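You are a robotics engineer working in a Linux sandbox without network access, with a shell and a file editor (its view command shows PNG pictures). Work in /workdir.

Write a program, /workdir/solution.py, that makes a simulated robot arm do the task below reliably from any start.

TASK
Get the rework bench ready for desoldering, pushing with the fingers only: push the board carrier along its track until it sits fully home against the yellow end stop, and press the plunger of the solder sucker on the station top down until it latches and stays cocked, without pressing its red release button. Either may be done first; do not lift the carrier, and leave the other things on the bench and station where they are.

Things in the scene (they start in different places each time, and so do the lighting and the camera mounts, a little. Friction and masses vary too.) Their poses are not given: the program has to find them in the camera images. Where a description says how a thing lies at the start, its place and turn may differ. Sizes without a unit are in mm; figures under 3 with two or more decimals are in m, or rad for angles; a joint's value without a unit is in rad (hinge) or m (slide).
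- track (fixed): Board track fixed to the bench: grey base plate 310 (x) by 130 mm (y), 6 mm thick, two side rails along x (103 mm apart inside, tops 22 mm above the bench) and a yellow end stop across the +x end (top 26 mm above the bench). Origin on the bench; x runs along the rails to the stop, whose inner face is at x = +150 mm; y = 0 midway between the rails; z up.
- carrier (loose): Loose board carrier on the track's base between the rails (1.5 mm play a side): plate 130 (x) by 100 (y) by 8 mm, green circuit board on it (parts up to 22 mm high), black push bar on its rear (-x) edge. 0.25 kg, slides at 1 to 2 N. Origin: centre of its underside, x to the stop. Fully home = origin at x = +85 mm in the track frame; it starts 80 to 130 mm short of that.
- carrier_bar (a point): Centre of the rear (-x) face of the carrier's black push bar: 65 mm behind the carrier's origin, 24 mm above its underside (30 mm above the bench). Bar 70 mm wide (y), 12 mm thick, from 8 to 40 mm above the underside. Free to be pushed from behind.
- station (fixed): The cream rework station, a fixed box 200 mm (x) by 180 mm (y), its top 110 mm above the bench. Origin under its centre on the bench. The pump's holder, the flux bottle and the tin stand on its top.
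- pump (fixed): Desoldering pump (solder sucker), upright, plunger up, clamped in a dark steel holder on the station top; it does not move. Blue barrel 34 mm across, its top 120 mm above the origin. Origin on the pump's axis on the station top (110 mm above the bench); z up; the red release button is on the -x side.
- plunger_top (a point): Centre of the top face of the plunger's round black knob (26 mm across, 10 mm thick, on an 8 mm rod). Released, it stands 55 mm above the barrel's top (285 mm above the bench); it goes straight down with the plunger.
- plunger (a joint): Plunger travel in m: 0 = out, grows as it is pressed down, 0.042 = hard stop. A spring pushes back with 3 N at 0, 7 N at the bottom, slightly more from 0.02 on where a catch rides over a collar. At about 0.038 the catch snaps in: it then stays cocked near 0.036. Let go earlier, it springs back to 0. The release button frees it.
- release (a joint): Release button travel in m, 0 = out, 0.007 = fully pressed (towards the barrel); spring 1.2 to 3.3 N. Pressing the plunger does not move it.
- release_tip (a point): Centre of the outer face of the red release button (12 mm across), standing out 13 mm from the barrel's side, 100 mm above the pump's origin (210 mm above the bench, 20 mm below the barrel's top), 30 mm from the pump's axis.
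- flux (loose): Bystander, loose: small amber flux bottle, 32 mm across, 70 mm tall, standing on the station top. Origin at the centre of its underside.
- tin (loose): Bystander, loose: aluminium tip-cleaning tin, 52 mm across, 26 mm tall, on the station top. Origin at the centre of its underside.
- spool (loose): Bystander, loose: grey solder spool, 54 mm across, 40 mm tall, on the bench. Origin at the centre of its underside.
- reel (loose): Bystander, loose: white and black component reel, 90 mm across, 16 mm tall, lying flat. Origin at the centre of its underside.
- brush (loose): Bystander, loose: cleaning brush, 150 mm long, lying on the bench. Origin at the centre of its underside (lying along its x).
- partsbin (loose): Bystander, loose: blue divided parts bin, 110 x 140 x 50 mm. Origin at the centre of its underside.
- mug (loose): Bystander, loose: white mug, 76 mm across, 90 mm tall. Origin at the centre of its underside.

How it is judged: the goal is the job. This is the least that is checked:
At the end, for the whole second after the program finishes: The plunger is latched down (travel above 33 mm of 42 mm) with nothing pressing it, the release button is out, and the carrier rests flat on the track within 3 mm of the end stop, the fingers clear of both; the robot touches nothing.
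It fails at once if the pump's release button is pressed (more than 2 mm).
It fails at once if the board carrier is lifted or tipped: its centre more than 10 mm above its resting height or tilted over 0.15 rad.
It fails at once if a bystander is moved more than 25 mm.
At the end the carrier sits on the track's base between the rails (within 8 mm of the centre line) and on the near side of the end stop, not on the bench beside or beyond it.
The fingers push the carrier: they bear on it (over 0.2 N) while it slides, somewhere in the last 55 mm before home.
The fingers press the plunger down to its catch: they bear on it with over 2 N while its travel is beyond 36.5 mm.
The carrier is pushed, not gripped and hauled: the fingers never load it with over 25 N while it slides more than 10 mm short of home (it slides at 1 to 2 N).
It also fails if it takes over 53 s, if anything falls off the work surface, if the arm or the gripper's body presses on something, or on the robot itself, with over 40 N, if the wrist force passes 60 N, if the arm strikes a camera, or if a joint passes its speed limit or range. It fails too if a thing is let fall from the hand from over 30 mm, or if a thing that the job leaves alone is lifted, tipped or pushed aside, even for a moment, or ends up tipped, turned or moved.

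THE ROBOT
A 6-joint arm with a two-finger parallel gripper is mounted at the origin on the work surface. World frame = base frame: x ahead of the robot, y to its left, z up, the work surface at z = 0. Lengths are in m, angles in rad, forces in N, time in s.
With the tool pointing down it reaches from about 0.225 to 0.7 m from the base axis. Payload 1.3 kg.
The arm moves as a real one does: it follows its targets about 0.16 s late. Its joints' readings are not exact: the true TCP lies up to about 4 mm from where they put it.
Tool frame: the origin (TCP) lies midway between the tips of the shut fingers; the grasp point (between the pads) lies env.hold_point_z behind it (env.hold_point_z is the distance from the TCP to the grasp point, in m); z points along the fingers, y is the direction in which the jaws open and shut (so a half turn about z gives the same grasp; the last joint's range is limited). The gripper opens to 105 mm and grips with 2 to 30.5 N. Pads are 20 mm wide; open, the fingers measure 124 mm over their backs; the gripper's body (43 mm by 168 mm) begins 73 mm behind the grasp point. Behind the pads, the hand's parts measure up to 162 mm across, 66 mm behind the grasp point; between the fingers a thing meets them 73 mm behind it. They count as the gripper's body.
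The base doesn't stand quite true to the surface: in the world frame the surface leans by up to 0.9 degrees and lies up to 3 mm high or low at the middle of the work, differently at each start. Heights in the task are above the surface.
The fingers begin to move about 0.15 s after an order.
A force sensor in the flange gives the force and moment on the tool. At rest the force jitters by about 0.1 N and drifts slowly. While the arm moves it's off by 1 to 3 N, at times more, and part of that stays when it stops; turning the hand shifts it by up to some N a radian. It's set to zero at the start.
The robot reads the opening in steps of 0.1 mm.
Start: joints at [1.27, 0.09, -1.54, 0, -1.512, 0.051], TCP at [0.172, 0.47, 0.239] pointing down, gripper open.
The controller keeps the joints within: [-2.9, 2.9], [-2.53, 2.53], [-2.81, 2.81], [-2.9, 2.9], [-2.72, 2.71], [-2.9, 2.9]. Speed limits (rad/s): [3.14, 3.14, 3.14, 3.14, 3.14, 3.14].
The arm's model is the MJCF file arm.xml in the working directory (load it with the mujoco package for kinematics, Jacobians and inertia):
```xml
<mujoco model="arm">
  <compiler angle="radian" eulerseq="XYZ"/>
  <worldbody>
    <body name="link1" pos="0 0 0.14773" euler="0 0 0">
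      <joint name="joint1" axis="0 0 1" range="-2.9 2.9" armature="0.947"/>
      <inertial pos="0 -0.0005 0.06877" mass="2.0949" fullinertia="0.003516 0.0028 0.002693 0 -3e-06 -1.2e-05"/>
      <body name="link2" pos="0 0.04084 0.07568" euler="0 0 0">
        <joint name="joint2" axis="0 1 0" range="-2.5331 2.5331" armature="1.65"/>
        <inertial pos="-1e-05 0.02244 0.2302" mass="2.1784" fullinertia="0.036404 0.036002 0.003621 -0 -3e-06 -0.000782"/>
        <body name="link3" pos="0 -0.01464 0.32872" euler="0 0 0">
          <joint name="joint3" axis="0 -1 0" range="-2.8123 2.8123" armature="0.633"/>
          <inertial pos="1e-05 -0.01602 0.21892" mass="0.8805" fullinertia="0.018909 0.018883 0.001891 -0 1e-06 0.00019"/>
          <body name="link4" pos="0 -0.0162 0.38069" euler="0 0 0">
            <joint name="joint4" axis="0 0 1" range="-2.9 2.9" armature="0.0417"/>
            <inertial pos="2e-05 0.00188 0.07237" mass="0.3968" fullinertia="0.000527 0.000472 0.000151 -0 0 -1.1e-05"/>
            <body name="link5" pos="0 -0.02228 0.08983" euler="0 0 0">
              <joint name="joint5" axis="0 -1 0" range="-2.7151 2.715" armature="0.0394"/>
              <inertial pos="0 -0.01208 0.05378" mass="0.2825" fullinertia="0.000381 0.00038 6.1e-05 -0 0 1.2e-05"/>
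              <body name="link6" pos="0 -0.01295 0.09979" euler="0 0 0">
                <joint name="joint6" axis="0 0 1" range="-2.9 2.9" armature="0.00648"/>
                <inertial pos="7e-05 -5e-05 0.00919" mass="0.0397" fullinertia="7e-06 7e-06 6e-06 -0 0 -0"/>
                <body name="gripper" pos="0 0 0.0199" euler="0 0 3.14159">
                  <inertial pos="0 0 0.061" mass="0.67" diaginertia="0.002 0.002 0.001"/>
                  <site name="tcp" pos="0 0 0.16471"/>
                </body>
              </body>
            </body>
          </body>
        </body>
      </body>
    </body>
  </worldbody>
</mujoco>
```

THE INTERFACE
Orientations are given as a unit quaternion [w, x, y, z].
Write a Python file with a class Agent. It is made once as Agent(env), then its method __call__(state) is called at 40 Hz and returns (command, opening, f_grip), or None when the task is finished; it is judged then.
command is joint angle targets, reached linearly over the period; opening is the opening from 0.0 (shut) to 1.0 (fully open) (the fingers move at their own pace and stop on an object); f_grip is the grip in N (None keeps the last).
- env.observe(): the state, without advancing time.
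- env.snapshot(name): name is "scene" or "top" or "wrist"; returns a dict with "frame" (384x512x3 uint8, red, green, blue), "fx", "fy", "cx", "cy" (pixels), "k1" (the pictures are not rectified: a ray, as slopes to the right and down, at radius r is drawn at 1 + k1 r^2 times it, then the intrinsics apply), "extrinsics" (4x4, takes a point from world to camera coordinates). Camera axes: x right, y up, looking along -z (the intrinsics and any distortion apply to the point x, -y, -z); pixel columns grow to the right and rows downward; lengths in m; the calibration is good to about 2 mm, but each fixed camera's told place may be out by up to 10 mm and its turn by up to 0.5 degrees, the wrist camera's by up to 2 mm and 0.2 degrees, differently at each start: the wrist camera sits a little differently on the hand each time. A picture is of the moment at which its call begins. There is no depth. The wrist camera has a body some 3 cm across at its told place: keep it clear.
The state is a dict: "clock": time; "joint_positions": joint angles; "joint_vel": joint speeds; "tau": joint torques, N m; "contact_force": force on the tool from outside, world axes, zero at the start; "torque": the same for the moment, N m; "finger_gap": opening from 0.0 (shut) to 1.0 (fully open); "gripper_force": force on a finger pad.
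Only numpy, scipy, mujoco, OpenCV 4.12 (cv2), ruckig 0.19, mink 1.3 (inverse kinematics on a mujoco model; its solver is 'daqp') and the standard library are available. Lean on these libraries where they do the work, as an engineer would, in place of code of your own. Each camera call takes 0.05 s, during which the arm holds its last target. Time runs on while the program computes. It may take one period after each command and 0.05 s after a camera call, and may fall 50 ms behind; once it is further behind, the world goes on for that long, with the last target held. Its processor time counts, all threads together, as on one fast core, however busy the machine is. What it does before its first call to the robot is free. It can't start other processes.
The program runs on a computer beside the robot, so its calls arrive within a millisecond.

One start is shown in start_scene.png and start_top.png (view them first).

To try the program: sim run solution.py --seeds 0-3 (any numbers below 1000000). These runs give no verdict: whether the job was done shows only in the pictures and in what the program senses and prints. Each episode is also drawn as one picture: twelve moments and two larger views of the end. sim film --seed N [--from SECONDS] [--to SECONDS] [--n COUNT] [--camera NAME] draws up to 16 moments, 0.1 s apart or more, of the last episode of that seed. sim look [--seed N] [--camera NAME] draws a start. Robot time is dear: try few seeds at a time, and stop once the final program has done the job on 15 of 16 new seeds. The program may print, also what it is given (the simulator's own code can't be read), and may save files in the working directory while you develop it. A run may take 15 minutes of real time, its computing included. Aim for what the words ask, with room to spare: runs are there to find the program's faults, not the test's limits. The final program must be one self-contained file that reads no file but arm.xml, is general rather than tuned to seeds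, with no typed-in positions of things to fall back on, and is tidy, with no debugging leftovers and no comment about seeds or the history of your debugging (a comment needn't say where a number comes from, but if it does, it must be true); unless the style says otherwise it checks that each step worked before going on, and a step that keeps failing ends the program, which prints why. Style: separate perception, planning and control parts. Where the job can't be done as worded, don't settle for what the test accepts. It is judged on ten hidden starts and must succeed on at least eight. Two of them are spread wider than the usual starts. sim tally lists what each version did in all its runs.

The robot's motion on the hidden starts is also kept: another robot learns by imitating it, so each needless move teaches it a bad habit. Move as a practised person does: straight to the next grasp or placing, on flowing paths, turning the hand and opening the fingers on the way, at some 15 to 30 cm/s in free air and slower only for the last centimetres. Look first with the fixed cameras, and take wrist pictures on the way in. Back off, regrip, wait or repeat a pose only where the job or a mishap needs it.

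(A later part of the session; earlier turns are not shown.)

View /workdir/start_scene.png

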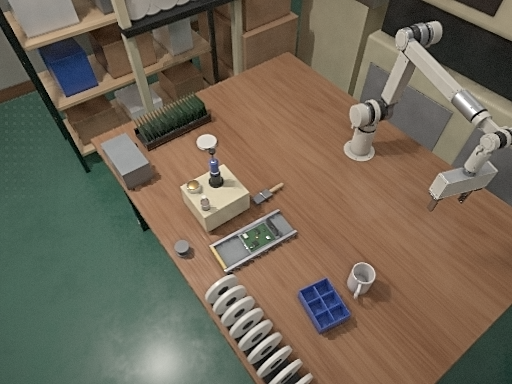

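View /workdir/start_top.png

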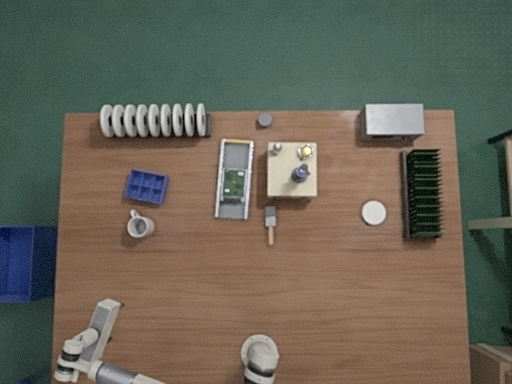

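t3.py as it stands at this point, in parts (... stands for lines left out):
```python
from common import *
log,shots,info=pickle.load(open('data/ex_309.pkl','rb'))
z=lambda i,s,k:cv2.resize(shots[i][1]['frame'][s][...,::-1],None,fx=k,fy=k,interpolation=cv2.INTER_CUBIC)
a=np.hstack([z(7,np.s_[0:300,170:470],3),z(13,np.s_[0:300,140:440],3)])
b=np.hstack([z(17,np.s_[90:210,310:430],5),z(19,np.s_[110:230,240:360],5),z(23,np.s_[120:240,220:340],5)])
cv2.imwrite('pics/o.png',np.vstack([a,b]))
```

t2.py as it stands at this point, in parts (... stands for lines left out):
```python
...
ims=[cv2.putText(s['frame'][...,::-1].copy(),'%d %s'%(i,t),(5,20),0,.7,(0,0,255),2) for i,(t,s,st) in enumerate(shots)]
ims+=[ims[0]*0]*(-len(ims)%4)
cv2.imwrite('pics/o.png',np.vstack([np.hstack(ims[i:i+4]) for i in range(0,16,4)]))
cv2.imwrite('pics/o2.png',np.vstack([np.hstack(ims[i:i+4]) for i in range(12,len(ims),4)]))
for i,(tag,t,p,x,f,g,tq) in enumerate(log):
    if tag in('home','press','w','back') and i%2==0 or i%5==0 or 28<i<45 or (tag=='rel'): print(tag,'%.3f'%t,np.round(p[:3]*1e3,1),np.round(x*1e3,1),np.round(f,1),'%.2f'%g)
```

```bash
cd /workdir; cat > solution.py <<'E'
"""Push the board carrier home and cock the solder sucker, both with the shut fingers.

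Perception  finds the track, the station and the pump with a fixed camera, then refines the
            track and the pump by fitting their outlines to wrist pictures taken on the way in.
Planning    joins the two strokes with smooth arcs that keep the hand clear of the bench's things.
Control     follows the arcs, blends in the wrist camera's corrections and ends each stroke
            when it feels the hard stop.

Units are m, rad, N and s. A hand pose is (x, y, z, yaw, outward tilt). A thing's pose is
(x, y, z, yaw, travel), where travel is that of its moving part: the carrier or the plunger.
"""
from dataclasses import dataclass
from itertools import product

import cv2
import mink
import mujoco
import numpy as np
from ruckig import InputParameter, OutputParameter, Ruckig
from scipy.interpolate import BSpline
from scipy.ndimage import gaussian_filter1d
from scipy.optimize import least_squares
from scipy.spatial.transform import Rotation

PERIOD = 0.025
AHEAD, UP = np.array([1.0, 0.0, 0.0]), np.array([0.0, 0.0, 1.0])
YAW, TILT, TRAVEL = 3, 4, 4

# The track's frame has its origin on the bench; the carrier's travel is its x in that frame.
TRACK_REAR, STOP_INNER, STOP_OUTER = -0.150, 0.150, 0.160
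TRACK_HALF_WIDTH = 0.065
CARRIER_HOME = 0.085
BAR_REAR, BAR_TOP = -0.065, 0.046
BOARD_REAR, BOARD_FRONT, BOARD_HALF_WIDTH, BOARD_TOP = -0.048, 0.060, 0.042, 0.016

# Heights of the station and the pump are above the bench too.
STATION_HALF, STATION_TOP = np.array([0.100, 0.090]), 0.110
FOOT_RADIUS = 0.030
BARREL_RADIUS, BARREL_TOP = 0.017, 0.230
KNOB_RADIUS, KNOB_TOP, KNOB_THICKNESS = 0.013, 0.285, 0.010
PLUNGER_COCKED, PLUNGER_STOP = 0.036, 0.042
FLUX_TOP, MUG_TOP = 0.180, 0.090


class TaskError(Exception):
    """The job cannot go on."""


def turned(vectors, yaw):
    """The vectors turned about the vertical; yaw broadcasts against their leading axes."""
    c, s = np.cos(yaw), np.sin(yaw)
    x, y, z = np.moveaxis(vectors, -1, 0)
    return np.stack(np.broadcast_arrays(c * x - s * y, s * x + c * y, z), axis=-1)


def to_world(pose, points):
    return turned(points, pose[..., YAW]) + pose[..., :3]


def to_local(pose, points):
    return turned(points - pose[..., :3], -pose[..., YAW])


def combinations(*axes):
    """Every combination of the axes' values, along a new last axis."""
    return np.stack(np.meshgrid(*axes, indexing="ij"), axis=-1).astype(float)


def steps(half_range, step):
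    count = round(half_range / step)
    return np.arange(-count, count + 1) * step


def ring(count):
    return turned(AHEAD, np.linspace(0.0, 2 * np.pi, count, endpoint=False))


# ------------------------------------------------------------------------------ perception

# Colour cues: weights on the logarithms of red, green and blue. The colour ratios among
# them do not change with the strength of the light.
LIGHT = np.array([1.0, 1.0, 1.0]) / 3
NOT_RED = np.array([-1.0, 1.0, 0.0])
NOT_BLUE = np.array([0.0, 1.0, -1.0])
GREEN = NOT_RED + NOT_BLUE

# Where the hand hides the wrist camera's view: (left, right, top) as shares of the picture.
HAND_IN_VIEW = ((0.52, 0.71, 0.60), (0.0, 1.0, 0.85))


class Camera:
    """A camera's calibration and its place at one moment."""

    def __init__(self, shot, extrinsics, hidden):
        self.rotation, self.shift = extrinsics[:3, :3], extrinsics[:3, 3]
        self.eye = -self.rotation.T @ self.shift
        self.focal = np.array([shot["fx"], shot["fy"]])
        self.centre = np.array([shot["cx"], shot["cy"]])
        self.k1 = shot["k1"]
        self.size = np.array(shot["frame"].shape[1::-1])
        self.hidden = hidden

    def project(self, points):
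        x, y, z = np.moveaxis(points @ self.rotation.T + self.shift, -1, 0)
        right, down = -x / z, y / z
        scale = 1.0 + self.k1 * (right ** 2 + down ** 2)
        return np.stack([right * scale, down * scale], axis=-1) * self.focal + self.centre

    def sees(self, pixels):
        u, v = np.moveaxis(pixels / self.size, -1, 0)
        seen = (u > 0.01) & (u < 0.99) & (v > 0.01) & (v < 0.99)
        for left, right, top in self.hidden:
            seen &= (u < left) | (u > right) | (v < top)
        return seen


class Picture(Camera):
    """A camera together with what it saw, in logarithmic colours."""

    def __init__(self, shot, hidden=()):
        super().__init__(shot, shot["extrinsics"], hidden)
        self.image = cv2.log(cv2.GaussianBlur(shot["frame"].astype(np.float32), (5, 5), 0.8) + 8.0)

    def colours(self, pixels):
        return cv2.remap(self.image, pixels.astype(np.float32), None, cv2.INTER_LINEAR,
                         borderMode=cv2.BORDER_REPLICATE)


@dataclass
class Edge:
    """A stretch of a thing's outline."""

    points: np.ndarray      # in plan, in the thing's frame
    normals: np.ndarray     # outward
    profile: list           # (outward offset, height) of the corners that can be the silhouette
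    cues: list              # on one of these the inside exceeds the outside by about 1
    moves: bool = False     # it belongs to the moving part

    @classmethod
    def line(cls, start, end, count, profile, cues, moves=False):
        """A straight edge with the outside to the right of start -> end."""
        points = np.linspace((*start, 0.0), (*end, 0.0), count)
        normal = np.cross(points[-1] - points[0], UP)
        return cls(points, np.tile(normal / np.linalg.norm(normal), (count, 1)), profile, cues, moves)

    @classmethod
    def circle(cls, radius, count, profile, cues, moves=False):
        return cls(radius * ring(count), ring(count), profile, cues, moves)


class Shape:
    """A thing's outline, whose moving part travels along axis."""

    def __init__(self, edges, axis=AHEAD):
        def per_point(value):
            return np.concatenate([np.repeat([value(e)], len(e.points), axis=0) for e in edges])

        self.points = np.concatenate([e.points for e in edges])
        self.normals = np.concatenate([e.normals for e in edges])
        self.profile = per_point(lambda e: np.resize(e.profile, (3, 2)))
        self.cues = per_point(lambda e: np.resize(e.cues, (3, 3))).astype(np.float32)
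        self.motion = per_point(lambda e: axis * e.moves)

    def silhouette(self, pose, eye):
        """The outline in the thing's frame: of each profile, the corner seen furthest out."""
        offset, height = self.profile[..., 0], self.profile[..., 1]
        eye = to_local(pose, eye)
        outward = np.sum((self.points + pose[TRAVEL] * self.motion - eye) * self.normals, axis=1)
        corner = np.argmax((outward[:, None] + offset) / (eye[2] - height), axis=1)
        chosen = self.profile[np.arange(len(corner)), corner]
        return self.points + chosen[:, :1] * self.normals + chosen[:, 1:] * UP

    def place(self, pose, outline):
        """The outline in the world, for one pose or many."""
        pose = pose[..., None, :]
        return to_world(pose, outline + pose[..., TRAVEL, None] * self.motion)

    def contrast(self, inside, outside):
        """Strength of the edge between rows of colours, with one column per outline point."""
        return np.max([np.einsum("ijk,jk->ij", inside - outside, self.cues[:, k])
                       for k in range(self.cues.shape[1])], axis=0)

    def share_in_view(self, camera, pose):
        return camera.sees(camera.project(self.place(pose, self.silhouette(pose, camera.eye)))).mean()

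    def search(self, picture, poses, slack):
        """The pose at which the outline is plainest, to within slack, and its score (0 to 1)."""
        poses = poses.reshape(-1, 5)
        outline = self.silhouette(poses.mean(axis=0), picture.eye)
        inside, outside = (picture.project(self.place(poses, outline + side * self.normals))
                           for side in (-slack, slack))
        seen = picture.sees(inside) & picture.sees(outside)
        strength = np.clip(self.contrast(picture.colours(inside), picture.colours(outside)), 0, 1)
        scores = np.sum(strength * seen, axis=1) / np.maximum(seen.sum(axis=1), 0.3 * len(outline))
        return poses[scores.argmax()], scores.max()


class Sighting:
    """Where one picture shows a shape's edges, looked for within reach pixels of a pose."""

    def __init__(self, shape, picture, pose, reach):
        self.shape, self.picture = shape, picture
        self.outline = shape.silhouette(pose, picture.eye)
        pixels = self.pixels(pose, self.outline)
        along = self.pixels(pose, self.outline + 1e-3 * np.cross(shape.normals, UP)) - pixels
        self.across = along[:, ::-1] * [1.0, -1.0] / np.linalg.norm(along, axis=1, keepdims=True)
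        probes = pixels + steps(reach, 0.25)[:, None, None] * self.across
        strength = shape.contrast(picture.colours(probes - self.across),
                                  picture.colours(probes + self.across))
        peak = strength.argmax(axis=0)
        self.edges = probes[peak, np.arange(len(peak))]
        self.seen = picture.sees(probes).all(axis=0)
        self.found = self.seen & (strength.max(axis=0) > 0.2) & (peak > 0) & (peak < len(probes) - 1)

    def pixels(self, pose, outline):
        return self.picture.project(self.shape.place(pose, outline))

    def errors(self, pose):
        return np.sum((self.pixels(pose, self.outline) - self.edges) * self.across, axis=1)[self.found]

    def agreement(self, pose):
        """The share of the outline in view that lies on an edge at this pose."""
        return np.sum(np.abs(self.errors(pose)) < 1.5) / max(self.seen.sum(), 0.3 * len(self.seen))


def fit_pose(sightings, guess, prior, spread):
    """The pose that best explains the sightings, held near the prior by its spread."""
    def residuals(scaled):
        return np.concatenate([s.errors(prior + scaled * spread) for s in sightings])

    def with_prior(scaled):
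        errors = residuals(scaled)
        return np.concatenate([np.sign(errors) * np.sqrt(np.log1p(errors ** 2)), scaled])

    return prior + spread * least_squares(with_prior, (guess - prior) / spread, method="lm", ftol=1e-3).x


def track_shape():
    rail = [(-0.003, 0.022), (0.0, 0.006), (0.0, 0.0)]
    board, grey, green = [(0.0, BOARD_TOP)], [NOT_RED / 0.15], [GREEN / 0.25]
    w, b = TRACK_HALF_WIDTH, BOARD_HALF_WIDTH
    rear, front = BOARD_REAR + 0.005, BOARD_FRONT - 0.005
    return Shape([
        Edge.line((-0.14, -w), (0.14, -w), 15, rail, grey),
        Edge.line((0.14, w), (-0.14, w), 15, rail, grey),
        Edge.line((TRACK_REAR, 0.04), (TRACK_REAR, -0.04), 10, [(0.0, 0.006), (0.0, 0.0)], grey),
        Edge.line((STOP_OUTER, -0.04), (STOP_OUTER, 0.04), 6, [(0.0, 0.026), (0.0, 0.0)], [GREEN / 0.2]),
        Edge.line((STOP_INNER, 0.04), (STOP_INNER, -0.04), 8, [(0.0, 0.026), (0.0, 0.006)], [NOT_BLUE / 0.15]),
        Edge.line((rear, -b), (front, -b), 8, board, green, moves=True),
        Edge.line((front, b), (rear, b), 8, board, green, moves=True),
        Edge.line((BOARD_REAR, 0.035), (BOARD_REAR, -0.035), 8, board, green, moves=True),
        Edge.line((BOARD_FRONT, -0.035), (BOARD_FRONT, 0.035), 6, board, green, moves=True)])


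def station_shape():
    corners = STATION_HALF * [(1, -1), (1, 1), (-1, 1), (-1, -1)]
    return Shape([Edge.line(0.9 * a + 0.1 * b, 0.1 * a + 0.9 * b, 10, [(0.0, STATION_TOP), (0.0, 0.0)],
                            [GREEN / 0.12, NOT_RED / 0.15])
                  for a, b in zip(corners, np.roll(corners, -1, axis=0))])


KNOB_EDGE = Edge.circle(KNOB_RADIUS, 36, [(0.0, KNOB_TOP), (0.0, KNOB_TOP - KNOB_THICKNESS)],
                        [-LIGHT / 0.5, NOT_RED / 0.2, NOT_BLUE / 0.3], moves=True)
BARREL_EDGE = Edge.circle(BARREL_RADIUS, 18, [(0.0, BARREL_TOP)], [-NOT_BLUE / 0.3])
TRACK, STATION = track_shape(), station_shape()
KNOB, PUMP = Shape([KNOB_EDGE], -UP), Shape([KNOB_EDGE, BARREL_EDGE], -UP)


def around(pose, half_range, step, yaws=(0.0,), travels=(0.0,)):
    """A grid of poses around one."""
    shifts = steps(half_range, step)
    return pose + combinations(shifts, shifts, [0.0], yaws, travels).reshape(-1, 5)


def search_pump(picture, poses):
    """The pose most like a dark foot on cream, a blue barrel and a dark knob, and its score."""
    def colours(radius, height):
        return picture.colours(picture.project(poses[:, None, :3] + radius * ring(10) + height * UP))

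    cream = colours(FOOT_RADIUS + 0.009, STATION_TOP)
    foot = colours(FOOT_RADIUS - 0.005, STATION_TOP + 0.004)
    barrel = colours(BARREL_RADIUS - 0.003, BARREL_TOP)
    knob = colours(KNOB_RADIUS - 0.004, KNOB_TOP)
    light = np.percentile(cream @ LIGHT, 75)
    tint = np.abs(knob @ NOT_RED) + np.abs(knob @ NOT_BLUE)
    parts = [1.0 - (light - cream @ LIGHT) / 0.6, (light - foot @ LIGHT) / 0.6,
             -(barrel @ NOT_BLUE) / 0.25, (light - knob @ LIGHT) / 0.7 - tint / 0.3]
    scores = np.clip(parts, 0.0, 1.0).mean(axis=(0, 2))
    return poses[scores.argmax()], scores.max()


def blobs(picture, height, likeness, size, count):
    """The likeliest places on the bench for a patch of this size; likeness rates a colour,
    given as its difference from the bench's own."""
    cell = 0.005
    places = combinations(np.arange(0.15, 0.85, cell), steps(0.6, cell), [height])
    colours = picture.colours(picture.project(places))
    rating = likeness(colours - np.median(colours[::4, ::4], axis=(0, 1)))
    width = round(size / cell) | 1
    response = cv2.blur(rating, (width, width)) - cv2.blur(rating, (2 * width + 1, 2 * width + 1))
    for _ in range(count):
        row, column = np.unravel_index(response.argmax(), response.shape)
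        cv2.circle(response, (int(column), int(row)), width, -1.0, -1)
        yield np.array([*places[row, column, :2], 0.0, 0.0, 0.0])


def settle(shape, picture, pose, name):
    """Fit a roughly placed shape to a fixed camera's picture."""
    spread = np.array([0.02, 0.02, 1e-4, 0.1, 0.02])
    for reach in (4.0, 2.5):
        sighting = Sighting(shape, picture, pose, reach)
        pose = fit_pose([sighting], pose, pose, spread)
    if sighting.agreement(pose) < 0.45:
        raise TaskError(f"the {name} was not found")
    return pose


def find_track(picture):
    """Start from the green board and try every heading and travel around it."""
    matches = []
    for board in blobs(picture, BOARD_TOP, lambda c: np.clip(c @ GREEN, 0.0, 0.35), 0.075, 3):
        poses = around(board, 0.0, 1.0, steps(np.pi, 0.06), np.arange(-0.06, CARRIER_HOME, 0.01))
        board_centre = poses[:, TRAVEL, None] + (BOARD_REAR + BOARD_FRONT) / 2
        poses[:, :3] -= turned(board_centre * AHEAD, poses[:, YAW])
        matches.append(TRACK.search(picture, poses, 0.007))
    return settle(TRACK, picture, max(matches, key=lambda m: m[1])[0], "track")


def find_station_and_pump(picture):
    """Of the cream patches, take the one with the station's outline and the pump on it."""
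    def cream(c):
        return np.prod(np.clip([c @ GREEN / 0.14, c @ NOT_RED / 0.1, c @ LIGHT / 0.2], 0.0, 1.0), axis=0)

    on_top = combinations(*(steps(half - FOOT_RADIUS, 0.004) for half in STATION_HALF), [0.0]).reshape(-1, 3)
    matches = []
    for patch in blobs(picture, STATION_TOP, cream, 0.17, 2):
        station, outline_score = STATION.search(picture, around(patch, 0.024, 0.012, steps(np.pi / 2, 0.1)), 0.01)
        pump, pump_score = search_pump(picture, np.pad(to_world(station, on_top), ((0, 0), (0, 2))))
        matches.append((outline_score + pump_score, pump_score, station, pump))
    _, pump_score, station, pump = max(matches, key=lambda m: m[0])
    if pump_score < 0.5:
        raise TaskError("the pump was not found")
    return settle(STATION, picture, station, "station"), search_pump(picture, around(pump, 0.004, 0.001))[0]


class Estimate:
    """A thing's pose: first from a fixed camera, then refined by each wrist picture."""

    SEARCH_RANGE = 0.036

    def __init__(self, shape, pose, spread, search):
        self.shape, self.spread, self.search = shape, np.array(spread), search
        self.restart(pose)

    def restart(self, pose):
        self.pose = self.prior = pose
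        self.sightings = []

    def refine(self, picture):
        """Take in a wrist picture, if the thing's outline is found in it."""
        pose = self.pose
        if not self.sightings:
            pose = self.search(picture, around(pose, self.SEARCH_RANGE, 0.003))[0]
        for reach in (7.0, 3.0):
            sighting = Sighting(self.shape, picture, pose, reach)
            pose = fit_pose([*self.sightings, sighting], pose, self.prior, self.spread)
        if sighting.agreement(pose) > 0.55:
            self.pose = pose
            self.sightings.append(sighting)


class Bench:
    """What is known of the things on the bench."""

    def __init__(self, picture):
        self.station, pump = find_station_and_pump(picture)
        self.pump = Estimate(PUMP, pump, (0.015, 0.015, 0.004, 1e-4, 1e-4), search_pump)
        self.track = Estimate(TRACK, find_track(picture), (0.015, 0.015, 0.004, 0.01, 0.002),
                              lambda view, poses: TRACK.search(view, poses, 0.003))

    def share_correction(self, correction):
        """The fixed camera misplaces all things alike: pass one's correction on to the rest."""
        shift = np.array([*correction[:2], 0.0, 0.0, 0.0])
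        self.station = self.station + shift
        for estimate in (self.track, self.pump):
            if not estimate.sightings:
                estimate.restart(estimate.pose + shift)


def knob_stays_down(picture, pump):
    """Whether a wrist picture shows the knob at its cocked height."""
    poses = around(pump, 0.001, 0.001)[:, None] + np.zeros((15, 5))
    poses[..., TRAVEL] = np.linspace(0.0, PLUNGER_STOP, 15)
    pose, score = KNOB.search(picture, poses, 0.0015)
    return score > 0.5 and pose[TRAVEL] > 0.75 * PLUNGER_COCKED


# -------------------------------------------------------------------------------- planning

FREE_SPEED, CREEP_SPEED, TURN_SPEED, ACCELERATION = 0.28, 0.02, 1.3, 0.7
CREEP_FROM, OVERRUN = 0.006, 0.025      # before and beyond where a hard stop is expected
SHOULDER, WRIST_TO_TCP, ARM_REACH = 0.2234 * UP, 0.2844, 0.765
FINGER_HALF_WIDTH = 0.0095              # of the shut fingers, either way, near their tips

# The hand's underside in the tool frame: the fingertips, the body and the wrist camera.
HAND = np.vstack([np.zeros(3),
                  combinations([-0.022, 0.022], np.linspace(-0.084, 0.084, 7), [-0.077]).reshape(-1, 3),
                  combinations([0.06, 0.097], [-0.042, -0.006], [-0.128]).reshape(-1, 3)])


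def hand_rotation(poses):
    """Fingers down with tool x along yaw, then tilted to point away from the base."""
    bearing = np.arctan2(poses[..., 1], poses[..., 0])
    angles = np.stack([bearing, -poses[..., TILT], poses[..., YAW] - bearing], axis=-1)
    return Rotation.from_euler("ZYZ", angles).as_matrix() * [1.0, -1.0, -1.0]


def tilt_to_reach(point):
    """The least outward tilt that leaves the elbow some bend with the TCP at this point."""
    for tilt in np.arange(0.0, 0.6, 0.02):
        wrist = np.array([np.hypot(*point[:2]) - WRIST_TO_TCP * np.sin(tilt), 0.0,
                          point[2] + WRIST_TO_TCP * np.cos(tilt)])
        if np.linalg.norm(wrist - SHOULDER) < ARM_REACH:
            return tilt
    raise TaskError("the work is out of the arm's reach")


def safe_height(bench, points):
    """The lowest the hand may be at these places. Away from the track anything may be a mug."""
    track, pump = bench.track.pose, bench.pump.pose
    x, y, _ = np.moveaxis(to_local(track, points), -1, 0)
    over_track = (np.abs(y) < TRACK_HALF_WIDTH) & (x > TRACK_REAR - 0.04) & (x < STOP_OUTER)
    on_track = np.where(x > track[TRAVEL] + BAR_REAR, BAR_TOP + 0.02, 0.0)
    beyond_station = np.maximum(np.abs(to_local(bench.station, points)[..., :2]) - STATION_HALF, 0.0)
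    near_pump = np.linalg.norm(points[..., :2] - pump[:2], axis=-1) < 0.06
    heights = np.select([near_pump, np.linalg.norm(beyond_station, axis=-1) < 0.022, over_track],
                        [KNOB_TOP - pump[TRAVEL] + 0.02, FLUX_TOP + 0.02, on_track], MUG_TOP + 0.01)
    return heights + np.where(near_pump, pump[2], track[2])


def is_clear(bench, poses, hand=HAND):
    points = poses[:, None, :3] + hand @ hand_rotation(poses).transpose(0, 2, 1)
    return np.all(points[..., 2] >= safe_height(bench, points))


@dataclass
class Stroke:
    """A straight push that ends against a hard stop."""

    start: np.ndarray       # the TCP, a little short of first contact
    direction: np.ndarray
    length: float           # from there to the hard stop
    attitude: np.ndarray    # the hand's yaw and tilt
    speed: float
    lead_in: np.ndarray     # the arc comes down at this offset from the start
    lead_out: np.ndarray    # the first move away from the hard stop
    rise: float             # how far to go up after that when no work follows

    @property
    def stop(self):
        return self.start + self.length * self.direction


def plan_push(bench):
    """The push on the middle of the bar, the hand turned no more than the station demands."""
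    track = bench.track.pose
    ahead = turned(AHEAD, track[YAW])
    run_up = 0.010
    length = run_up + CARRIER_HOME - track[TRAVEL]
    for turn in sorted(steps(np.pi / 2, np.pi / 12), key=abs):
        lead = FINGER_HALF_WIDTH * (abs(np.cos(turn)) + abs(np.sin(turn)))
        start = to_world(track, np.array([track[TRAVEL] + BAR_REAR - lead - run_up, 0.0, 0.030]))
        attitude = np.array([track[YAW] + turn, tilt_to_reach(start + length * ahead + 0.1 * UP)])
        swept = start + np.linspace(-0.04, length + 0.005, 20)[:, None] * ahead
        if is_clear(bench, np.hstack([swept, np.tile(attitude, (20, 1))]), HAND[1:]):
            return Stroke(start, ahead, length, attitude, speed=0.11, lead_in=-0.04 * ahead,
                          lead_out=-0.03 * ahead, rise=0.08)
    raise TaskError("there is no room for the hand beside the station")


def plan_press(bench):
    """The press straight down on the middle of the knob."""
    run_up = 0.025
    start = bench.pump.pose[:3] + (KNOB_TOP + run_up) * UP
    attitude = np.array([np.arctan2(start[1], start[0]), tilt_to_reach(start + 0.03 * UP)])
    return Stroke(start, -UP, run_up + PLUNGER_STOP, attitude, speed=0.08, lead_in=np.zeros(3),
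                  lead_out=(PLUNGER_STOP + 0.01) * UP, rise=run_up)


def distances(points):
    return np.concatenate([[0.0], np.cumsum(np.linalg.norm(np.diff(points[:, :3], axis=0), axis=1))])


def resample(values, at, new):
    return np.column_stack([np.interp(new, at, column) for column in values.T])


def curve(corners):
    """Evenly spaced points on the smooth curve that the corners guide."""
    degree = min(3, len(corners) - 1)
    knots = np.pad(np.linspace(0.0, 1.0, len(corners) - degree + 1), degree, mode="edge")
    points = BSpline(knots, np.array(corners), degree)(np.linspace(0.0, 1.0, 400))
    along = distances(points)
    return resample(points, along, np.linspace(0.0, along[-1], round(along[-1] / 0.003) + 3))


def plan_arc(bench, pose, lead_out, stroke):
    """The shortest clear arc from the hand's pose to a stroke's start, turning on the way."""
    here, span = pose[:3], np.linalg.norm(stroke.start - pose[:3])
    leaving = [here] if lead_out is None else [here, here + lead_out]
    descent = stroke.start + stroke.lead_in
    arriving = [descent, stroke.start] if stroke.lead_in.any() else [stroke.start]
    arcs = [curve([*leaving, leaving[-1] + rise * span * UP, descent + drop * span * UP, *arriving])
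            for rise, drop in product((0.0, 0.1, 0.2, 0.35, 0.5, 0.75, 1.0), (0.2, 0.3, 0.45, 0.6, 0.8))]
    for points in sorted(arcs, key=lambda arc: distances(arc)[-1]):
        along = distances(points)
        progress = np.clip((along / along[-1] - 0.05) / 0.75, 0.0, 1.0)[:, None]
        attitudes = pose[YAW:] + (stroke.attitude - pose[YAW:]) * progress ** 2 * (3 - 2 * progress)
        poses = np.hstack([points, attitudes])
        if is_clear(bench, poses[along > min(0.04, along[-1] / 2)][::-2]):
            return poses
    raise TaskError("there is no clear way to the work")


def timed(poses, limits):
    """The path as one pose per period, from rest to rest, within each point's speed limit."""
    along = distances(poses)
    slope = np.gradient(poses, along, axis=0)
    bend = np.linalg.norm(np.gradient(slope[:, :3], along, axis=0), axis=1)
    squared = np.min([limits ** 2, ACCELERATION / (bend + 1e-6),
                      (TURN_SPEED / (np.abs(slope[:, YAW]) + 1e-6)) ** 2], axis=0)
    squared[[0, -1]] = 0.0
    gain = 2 * ACCELERATION * along
    squared = np.minimum.accumulate(squared - gain) + gain
    squared = np.minimum.accumulate((squared + gain)[::-1])[::-1] - gain
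    speed = np.sqrt(np.maximum(squared, 0.0))
    clock = np.concatenate([[0.0], np.cumsum(2 * np.diff(along) / (speed[1:] + speed[:-1]))])
    ticks = np.arange(-PERIOD, clock[-1] + 3 * PERIOD, PERIOD)
    return gaussian_filter1d(resample(poses, clock, ticks), 1.5, axis=0, mode="nearest")


def plan_route(bench, pose, lead_out, stroke):
    """One flowing motion: the arc, the stroke, and a creep past where its stop is expected."""
    arc = plan_arc(bench, pose, lead_out, stroke)
    depth = np.arange(0.001, stroke.length + OVERRUN, 0.001)
    push = arc[-1] + np.outer(depth, [*stroke.direction, 0.0, 0.0])
    limits = np.where(depth < stroke.length - CREEP_FROM, stroke.speed, CREEP_SPEED)
    return timed(np.vstack([arc, push]), np.concatenate([np.full(len(arc), FREE_SPEED), limits]))


def plan_withdrawal(pose, stroke, extra_rise=0.0):
    away = pose[:3] + stroke.lead_out
    points = curve([pose[:3], away, away + (stroke.rise + extra_rise) * UP])
    poses = np.hstack([points, np.tile(pose[YAW:], (len(points), 1))])
    return timed(poses, np.full(len(poses), FREE_SPEED))


# --------------------------------------------------------------------------------- control

GRIP_FORCE = 15.0
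ATTEMPTS = 3
STOP_TOLERANCE = 0.008      # how far from its expected place a hard stop may be felt
BLOCKED_FORCE = 18.0
LAST_CHANCE = 0.03          # no nearer to a stroke's start than this without a wrist sighting


class Arm:
    """Turns hand poses into joint targets, and joint readings into the TCP's place."""

    def __init__(self):
        model = mujoco.MjModel.from_xml_path("arm.xml")
        self.target, self.actual = mink.Configuration(model), mink.Configuration(model)
        self.task = mink.FrameTask("tcp", "site", position_cost=1.0, orientation_cost=0.3)
        self.limits = [mink.ConfigurationLimit(model)]
        self.pose = self.frame = self.force = None

    def sense(self, state):
        self.actual.update(state["joint_positions"])
        self.frame = self.actual.get_transform_frame_to_world("tcp", "site").as_matrix()
        self.force = np.asarray(state["contact_force"])
        if self.pose is None:
            self.target.update(state["joint_positions"])
            self.pose = np.array([*self.tcp, np.arctan2(self.frame[1, 0], self.frame[0, 0]), 0.0])

    @property
    def tcp(self):
        return self.frame[:3, 3]

    def joints_for(self, pose):
        self.pose = pose
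        self.task.set_target(mink.SE3.from_rotation_and_translation(
            mink.SO3.from_matrix(hand_rotation(pose)), pose[:3]))
        for _ in range(2):
            step = mink.solve_ik(self.target, [self.task], 1.0, "daqp", damping=1e-5, limits=self.limits)
            self.target.integrate_inplace(step, 1.0)
        return self.target.q


class Correction:
    """A shift of the route that follows the wrist camera's findings without a jerk."""

    def __init__(self):
        self.generator, self.given, self.result = Ruckig(3, PERIOD), InputParameter(3), OutputParameter(3)
        self.given.max_velocity = [0.08] * 3
        self.given.max_acceleration = [0.4] * 3
        self.given.max_jerk = [4.0] * 3

    def towards(self, shift):
        self.given.target_position = list(shift)
        self.generator.update(self.given, self.result)
        self.result.pass_to_input(self.given)
        return np.array([*self.result.new_position, 0.0, 0.0])


class StopFeeler:
    """Watches a stroke for its hard stop: the TCP stalls while the load climbs."""

    def __init__(self, direction, stop_force):
        self.direction, self.stop_force = direction, stop_force
        self.forces, self.depths = [], []
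        self.fault = None

    def is_over(self, force, from_stop):
        """Whether to end the stroke; fault then says why, unless the stop was reached."""
        self.forces.append(-force @ self.direction)
        self.depths.append(from_stop @ self.direction)
        if len(self.forces) < 8:
            return False
        # The sensor's zero wanders, so the load counts from the free run-up.
        load = np.mean(self.forces[-2:]) - np.median(self.forces[:7])
        depth = self.depths[-1]
        stalled = depth - self.depths[-4] < 0.4 * 3 * PERIOD * CREEP_SPEED
        if depth > STOP_TOLERANCE:
            self.fault = "no stop was felt"
        elif depth > -STOP_TOLERANCE:
            return load > BLOCKED_FORCE or (stalled and load > self.stop_force)
        elif load > BLOCKED_FORCE:
            self.fault = f"blocked {-1000 * depth:.0f} mm short of the stop"
        return self.fault is not None


class Job:
    """One of the two strokes and how it has gone so far."""

    def __init__(self, name, estimate, plan, stop_force, end_travel, look_from, least_in_view):
        self.name, self.estimate, self.plan = name, estimate, plan
        self.stop_force, self.end_travel = stop_force, end_travel
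        self.look_from = look_from              # distances from the stroke's start
        self.least_in_view = least_in_view      # share of the outline that makes a picture useful
        self.stroke = None
        self.done = False
        self.failures = 0

    def set_travel(self, travel):
        self.estimate.pose = np.append(self.estimate.pose[:TRAVEL], travel)

    def fail(self, reason, travel):
        """Count a failure and get ready to look afresh, with the moving part at this travel."""
        self.done = False
        self.failures += 1
        print(f"{self.name}, attempt {self.failures}: {reason}")
        self.set_travel(travel)
        self.estimate.restart(self.estimate.pose)


class Agent:
    def __init__(self, env):
        cv2.setNumThreads(1)
        self.env = env
        self.arm = Arm()
        self.bench = self.push = self.press = None
        self.wrist_shot = self.tcp_to_camera = None
        self.latch_unchecked = False
        self.script = self.work()

    def __call__(self, state):
        self.arm.sense(state)
        try:
            pose = next(self.script, None)
        except TaskError as error:
            print(f"Stopped: {error}.")
            return None
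        return None if pose is None else (self.arm.joints_for(pose), 0.0, GRIP_FORCE)

    def work(self):
        """The whole task, yielding one hand pose per period. The nearer job comes first."""
        self.survey()
        jobs = sorted((self.push, self.press),
                      key=lambda job: np.linalg.norm(job.estimate.pose[:2] - self.arm.tcp[:2]))
        lead_out = None
        while job := next((job for job in jobs if not job.done), None):
            if job.failures >= ATTEMPTS:
                raise TaskError(f"{job.name} failed {ATTEMPTS} times")
            yield from self.attempt(job, lead_out)
            lead_out = job.stroke.lead_out
            if not job.done or all(other.done for other in jobs):
                yield from self.withdraw(job)
                lead_out = None
        print("The carrier is home and the plunger is cocked.")

    def survey(self):
        """Find everything with a fixed camera, and learn how the wrist camera is mounted."""
        self.wrist_shot = self.env.snapshot("wrist")
        self.tcp_to_camera = self.wrist_shot["extrinsics"] @ self.arm.frame
        for camera in ("top", "top", "scene"):
            try:
                self.bench = Bench(Picture(self.env.snapshot(camera)))
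                break
            except TaskError as error:
                print(f"In the {camera} picture {error}.")
        else:
            raise TaskError("the fixed cameras did not show the work")
        self.push = Job("Pushing the carrier", self.bench.track, plan_push, stop_force=5.5,
                        end_travel=CARRIER_HOME, look_from=(0.22, 0.12), least_in_view=0.45)
        self.press = Job("Pressing the plunger", self.bench.pump, plan_press, stop_force=10.5,
                         end_travel=PLUNGER_COCKED, look_from=(0.13, 0.05), least_in_view=0.9)

    def attempt(self, job, lead_out):
        """Fly to a job's stroke, looking on the way in, and push until its stop is felt."""
        stroke = job.stroke = job.plan(self.bench)
        planned = job.estimate.pose
        route = plan_route(self.bench, self.arm.pose, lead_out, stroke)
        correction, shift = Correction(), np.zeros(3)
        feeler = StopFeeler(stroke.direction, job.stop_force)
        stroke_tick = np.linalg.norm(route[:, :3] - stroke.start, axis=1).argmin()
        along = distances(route)
        tick = next_look = 0
        while tick < len(route) - 1:
            if along[stroke_tick] - along[tick] < LAST_CHANCE and not job.estimate.sightings:
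                return job.fail("the wrist camera did not find it", planned[TRAVEL])
            if tick > stroke_tick and feeler.is_over(self.arm.force, self.arm.tcp - stroke.stop - shift):
                break
            check = self.latch_check_is_due()
            look = not check and next_look <= tick < stroke_tick and self.look_is_due(job)
            # A picture holds the target for two periods: gain one before it and one after.
            tick += 2 if check or look else 1
            yield route[tick] + correction.towards(shift)
            if check:
                self.check_latch()
            if look:
                job.estimate.refine(self.wrist_picture())
                at_stop = to_local(planned, stroke.stop)
                shift = to_world(job.estimate.pose, at_stop) - stroke.stop
                next_look = tick + 10
            tick += check or look
        else:
            feeler.fault = "no stop was felt"
        self.bench.share_correction(job.estimate.pose - job.estimate.prior)
        self.conclude(job, feeler)

    def conclude(self, job, feeler):
        """Note where the stroke has left the moving part."""
        if feeler.fault is None:
            job.done = True
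            job.set_travel(job.end_travel)
            self.latch_unchecked = job is self.press
        elif job is self.press:
            job.fail(feeler.fault, 0.0)
        else:
            pushed_to = CARRIER_HOME + min(feeler.depths[-1], 0.0)
            job.fail(feeler.fault, max(job.estimate.pose[TRAVEL], pushed_to))

    def withdraw(self, job):
        """Leave the work and come to rest; after a failure, high enough for a fresh look."""
        route = plan_withdrawal(self.arm.pose, job.stroke, 0.0 if job.done else 0.03)
        yield from route
        for _ in range(6):
            yield route[-1]
        if self.latch_unchecked:
            self.check_latch()

    def wrist_picture(self):
        return Picture(self.env.snapshot("wrist"), HAND_IN_VIEW)

    def look_is_due(self, job):
        taken = len(job.estimate.sightings)
        if taken == len(job.look_from):
            return False
        if np.linalg.norm(self.arm.tcp - job.stroke.start) > job.look_from[taken]:
            return False
        camera = Camera(self.wrist_shot, self.tcp_to_camera @ np.linalg.inv(self.arm.frame), HAND_IN_VIEW)
        return job.estimate.shape.share_in_view(camera, job.estimate.pose) > job.least_in_view

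    def latch_check_is_due(self):
        """The knob can be judged once the fingers no longer hide it."""
        return self.latch_unchecked and np.linalg.norm(self.arm.tcp - self.press.stroke.stop) > 0.055

    def check_latch(self):
        self.latch_unchecked = False
        if not knob_stays_down(self.wrist_picture(), self.bench.pump.pose):
            self.press.fail("the knob did not stay down", 0.0)
E
cat > t5.py <<'E'
from common import *
import solution as S,time,sys
from solution import *
cv2.setNumThreads(1)
def draw(im,p,shape,pose,k=2):
    for u in p.project(shape.place(pose,shape.silhouette(pose,p.eye))): cv2.circle(im,tuple(np.round((u*k+(k-1)/2)*8).astype(int).tolist()),8,(0,0,255),-1,cv2.LINE_AA,3)
if __name__=='__main__':
  for cam in('top','scene'):
    ims=[]
    for d in D:
        t=time.process_time();p=Picture(d[cam])
        im=cv2.resize(d[cam]['frame'][...,::-1],None,fx=2,fy=2,interpolation=cv2.INTER_CUBIC)
        try:
            b=Bench(p);t=time.process_time()-t
            print(b.track.pose,b.station,b.pump.pose[:2],'%.2f'%t,[round(Sighting(s,p,q,2.5).agreement(q),2) for s,q in((TRACK,b.track.pose),(STATION,b.station))],round(search_pump(p,around(b.pump.pose,.06,.004))[1],2))
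            draw(im,p,TRACK,b.track.pose);draw(im,p,STATION,b.station);draw(im,p,KNOB,b.pump.pose)
        except TaskError as e: print(e)
        ims.append(im[200:520,240:820])
    if cam=='top':cv2.imwrite('pics/o.png',np.vstack([np.hstack(ims[i:i+3]) for i in range(0,12,3)]))
  log,shots,info=pickle.load(open('data/ex_309.pkl','rb'))
  ims=[]
  for which,idx in(('track',[[1],[2],[3],[5],[7],[2,5],[3,6]]),('pump',[[16],[17],[18],[20],[17,18],[17,20]])):
    for ii in idx:
        b=Bench(Picture(info[3]));e=getattr(b,which)
        for i in ii:
            t=time.process_time();p=Picture(shots[i][1],HAND_IN_VIEW);v=e.shape.share_in_view(p,e.pose);e.refine(p);t=time.process_time()-t
        print(which,ii,e.pose,len(e.sightings),[round(s.agreement(e.pose),2) for s in e.sightings],'view %.2f t %.3f'%(v,t))
        im=shots[i][1]['frame'][...,::-1].copy();draw(im,p,e.shape,e.pose,1);ims.append(im)
  cv2.imwrite('pics/o2.png',np.vstack([np.hstack(ims[i:i+4]) for i in range(1,13,4)]))
  print([(i,knob_stays_down(Picture(shots[i][1],HAND_IN_VIEW),e.pose)) for i in range(17,25)])
E
OMP_NUM_THREADS=1 python t5.py
```

View /workdir/pics/o.png

View /workdir/pics/o2.png

```text
Traceback (most recent call last):
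  File "/workdir/t5.py", line 14, in <module>
    b=Bench(p);t=time.process_time()-t
  File "/workdir/solution.py", line 376, in __init__
    self.station, pump = find_station_and_pump(picture)
                         ~~~~~~~~~~~~~~~~~~~~~^^^^^^^^^
  File "/workdir/solution.py", line 336, in find_station_and_pump
    for patch in blobs(picture, STATION_TOP, cream, 0.17, 2):
                 ~~~~~^^^^^^^^^^^^^^^^^^^^^^^^^^^^^^^^^^^^^^
  File "/workdir/solution.py", line 297, in blobs
    colours = picture.colours(picture.project(places))
  File "/workdir/solution.py", line 125, in colours
    return cv2.remap(self.image, pixels.astype(np.float32), None, cv2.INTER_LINEAR,
           ~~~~~~~~~^^^^^^^^^^^^^^^^^^^^^^^^^^^^^^^^^^^^^^^^^^^^^^^^^^^^^^^^^^^^^^^
cv2.error: OpenCV(4.12.0) /io/opencv/modules/imgproc/src/imgwarp.cpp:1821: error: (-215:Assertion failed) ((map1.type() == CV_32FC2 || map1.type() == CV_16SC2) && map2.empty()) || (map1.type() == CV_32FC1 && map2.type() == CV_32FC1) in function 'remap'
```

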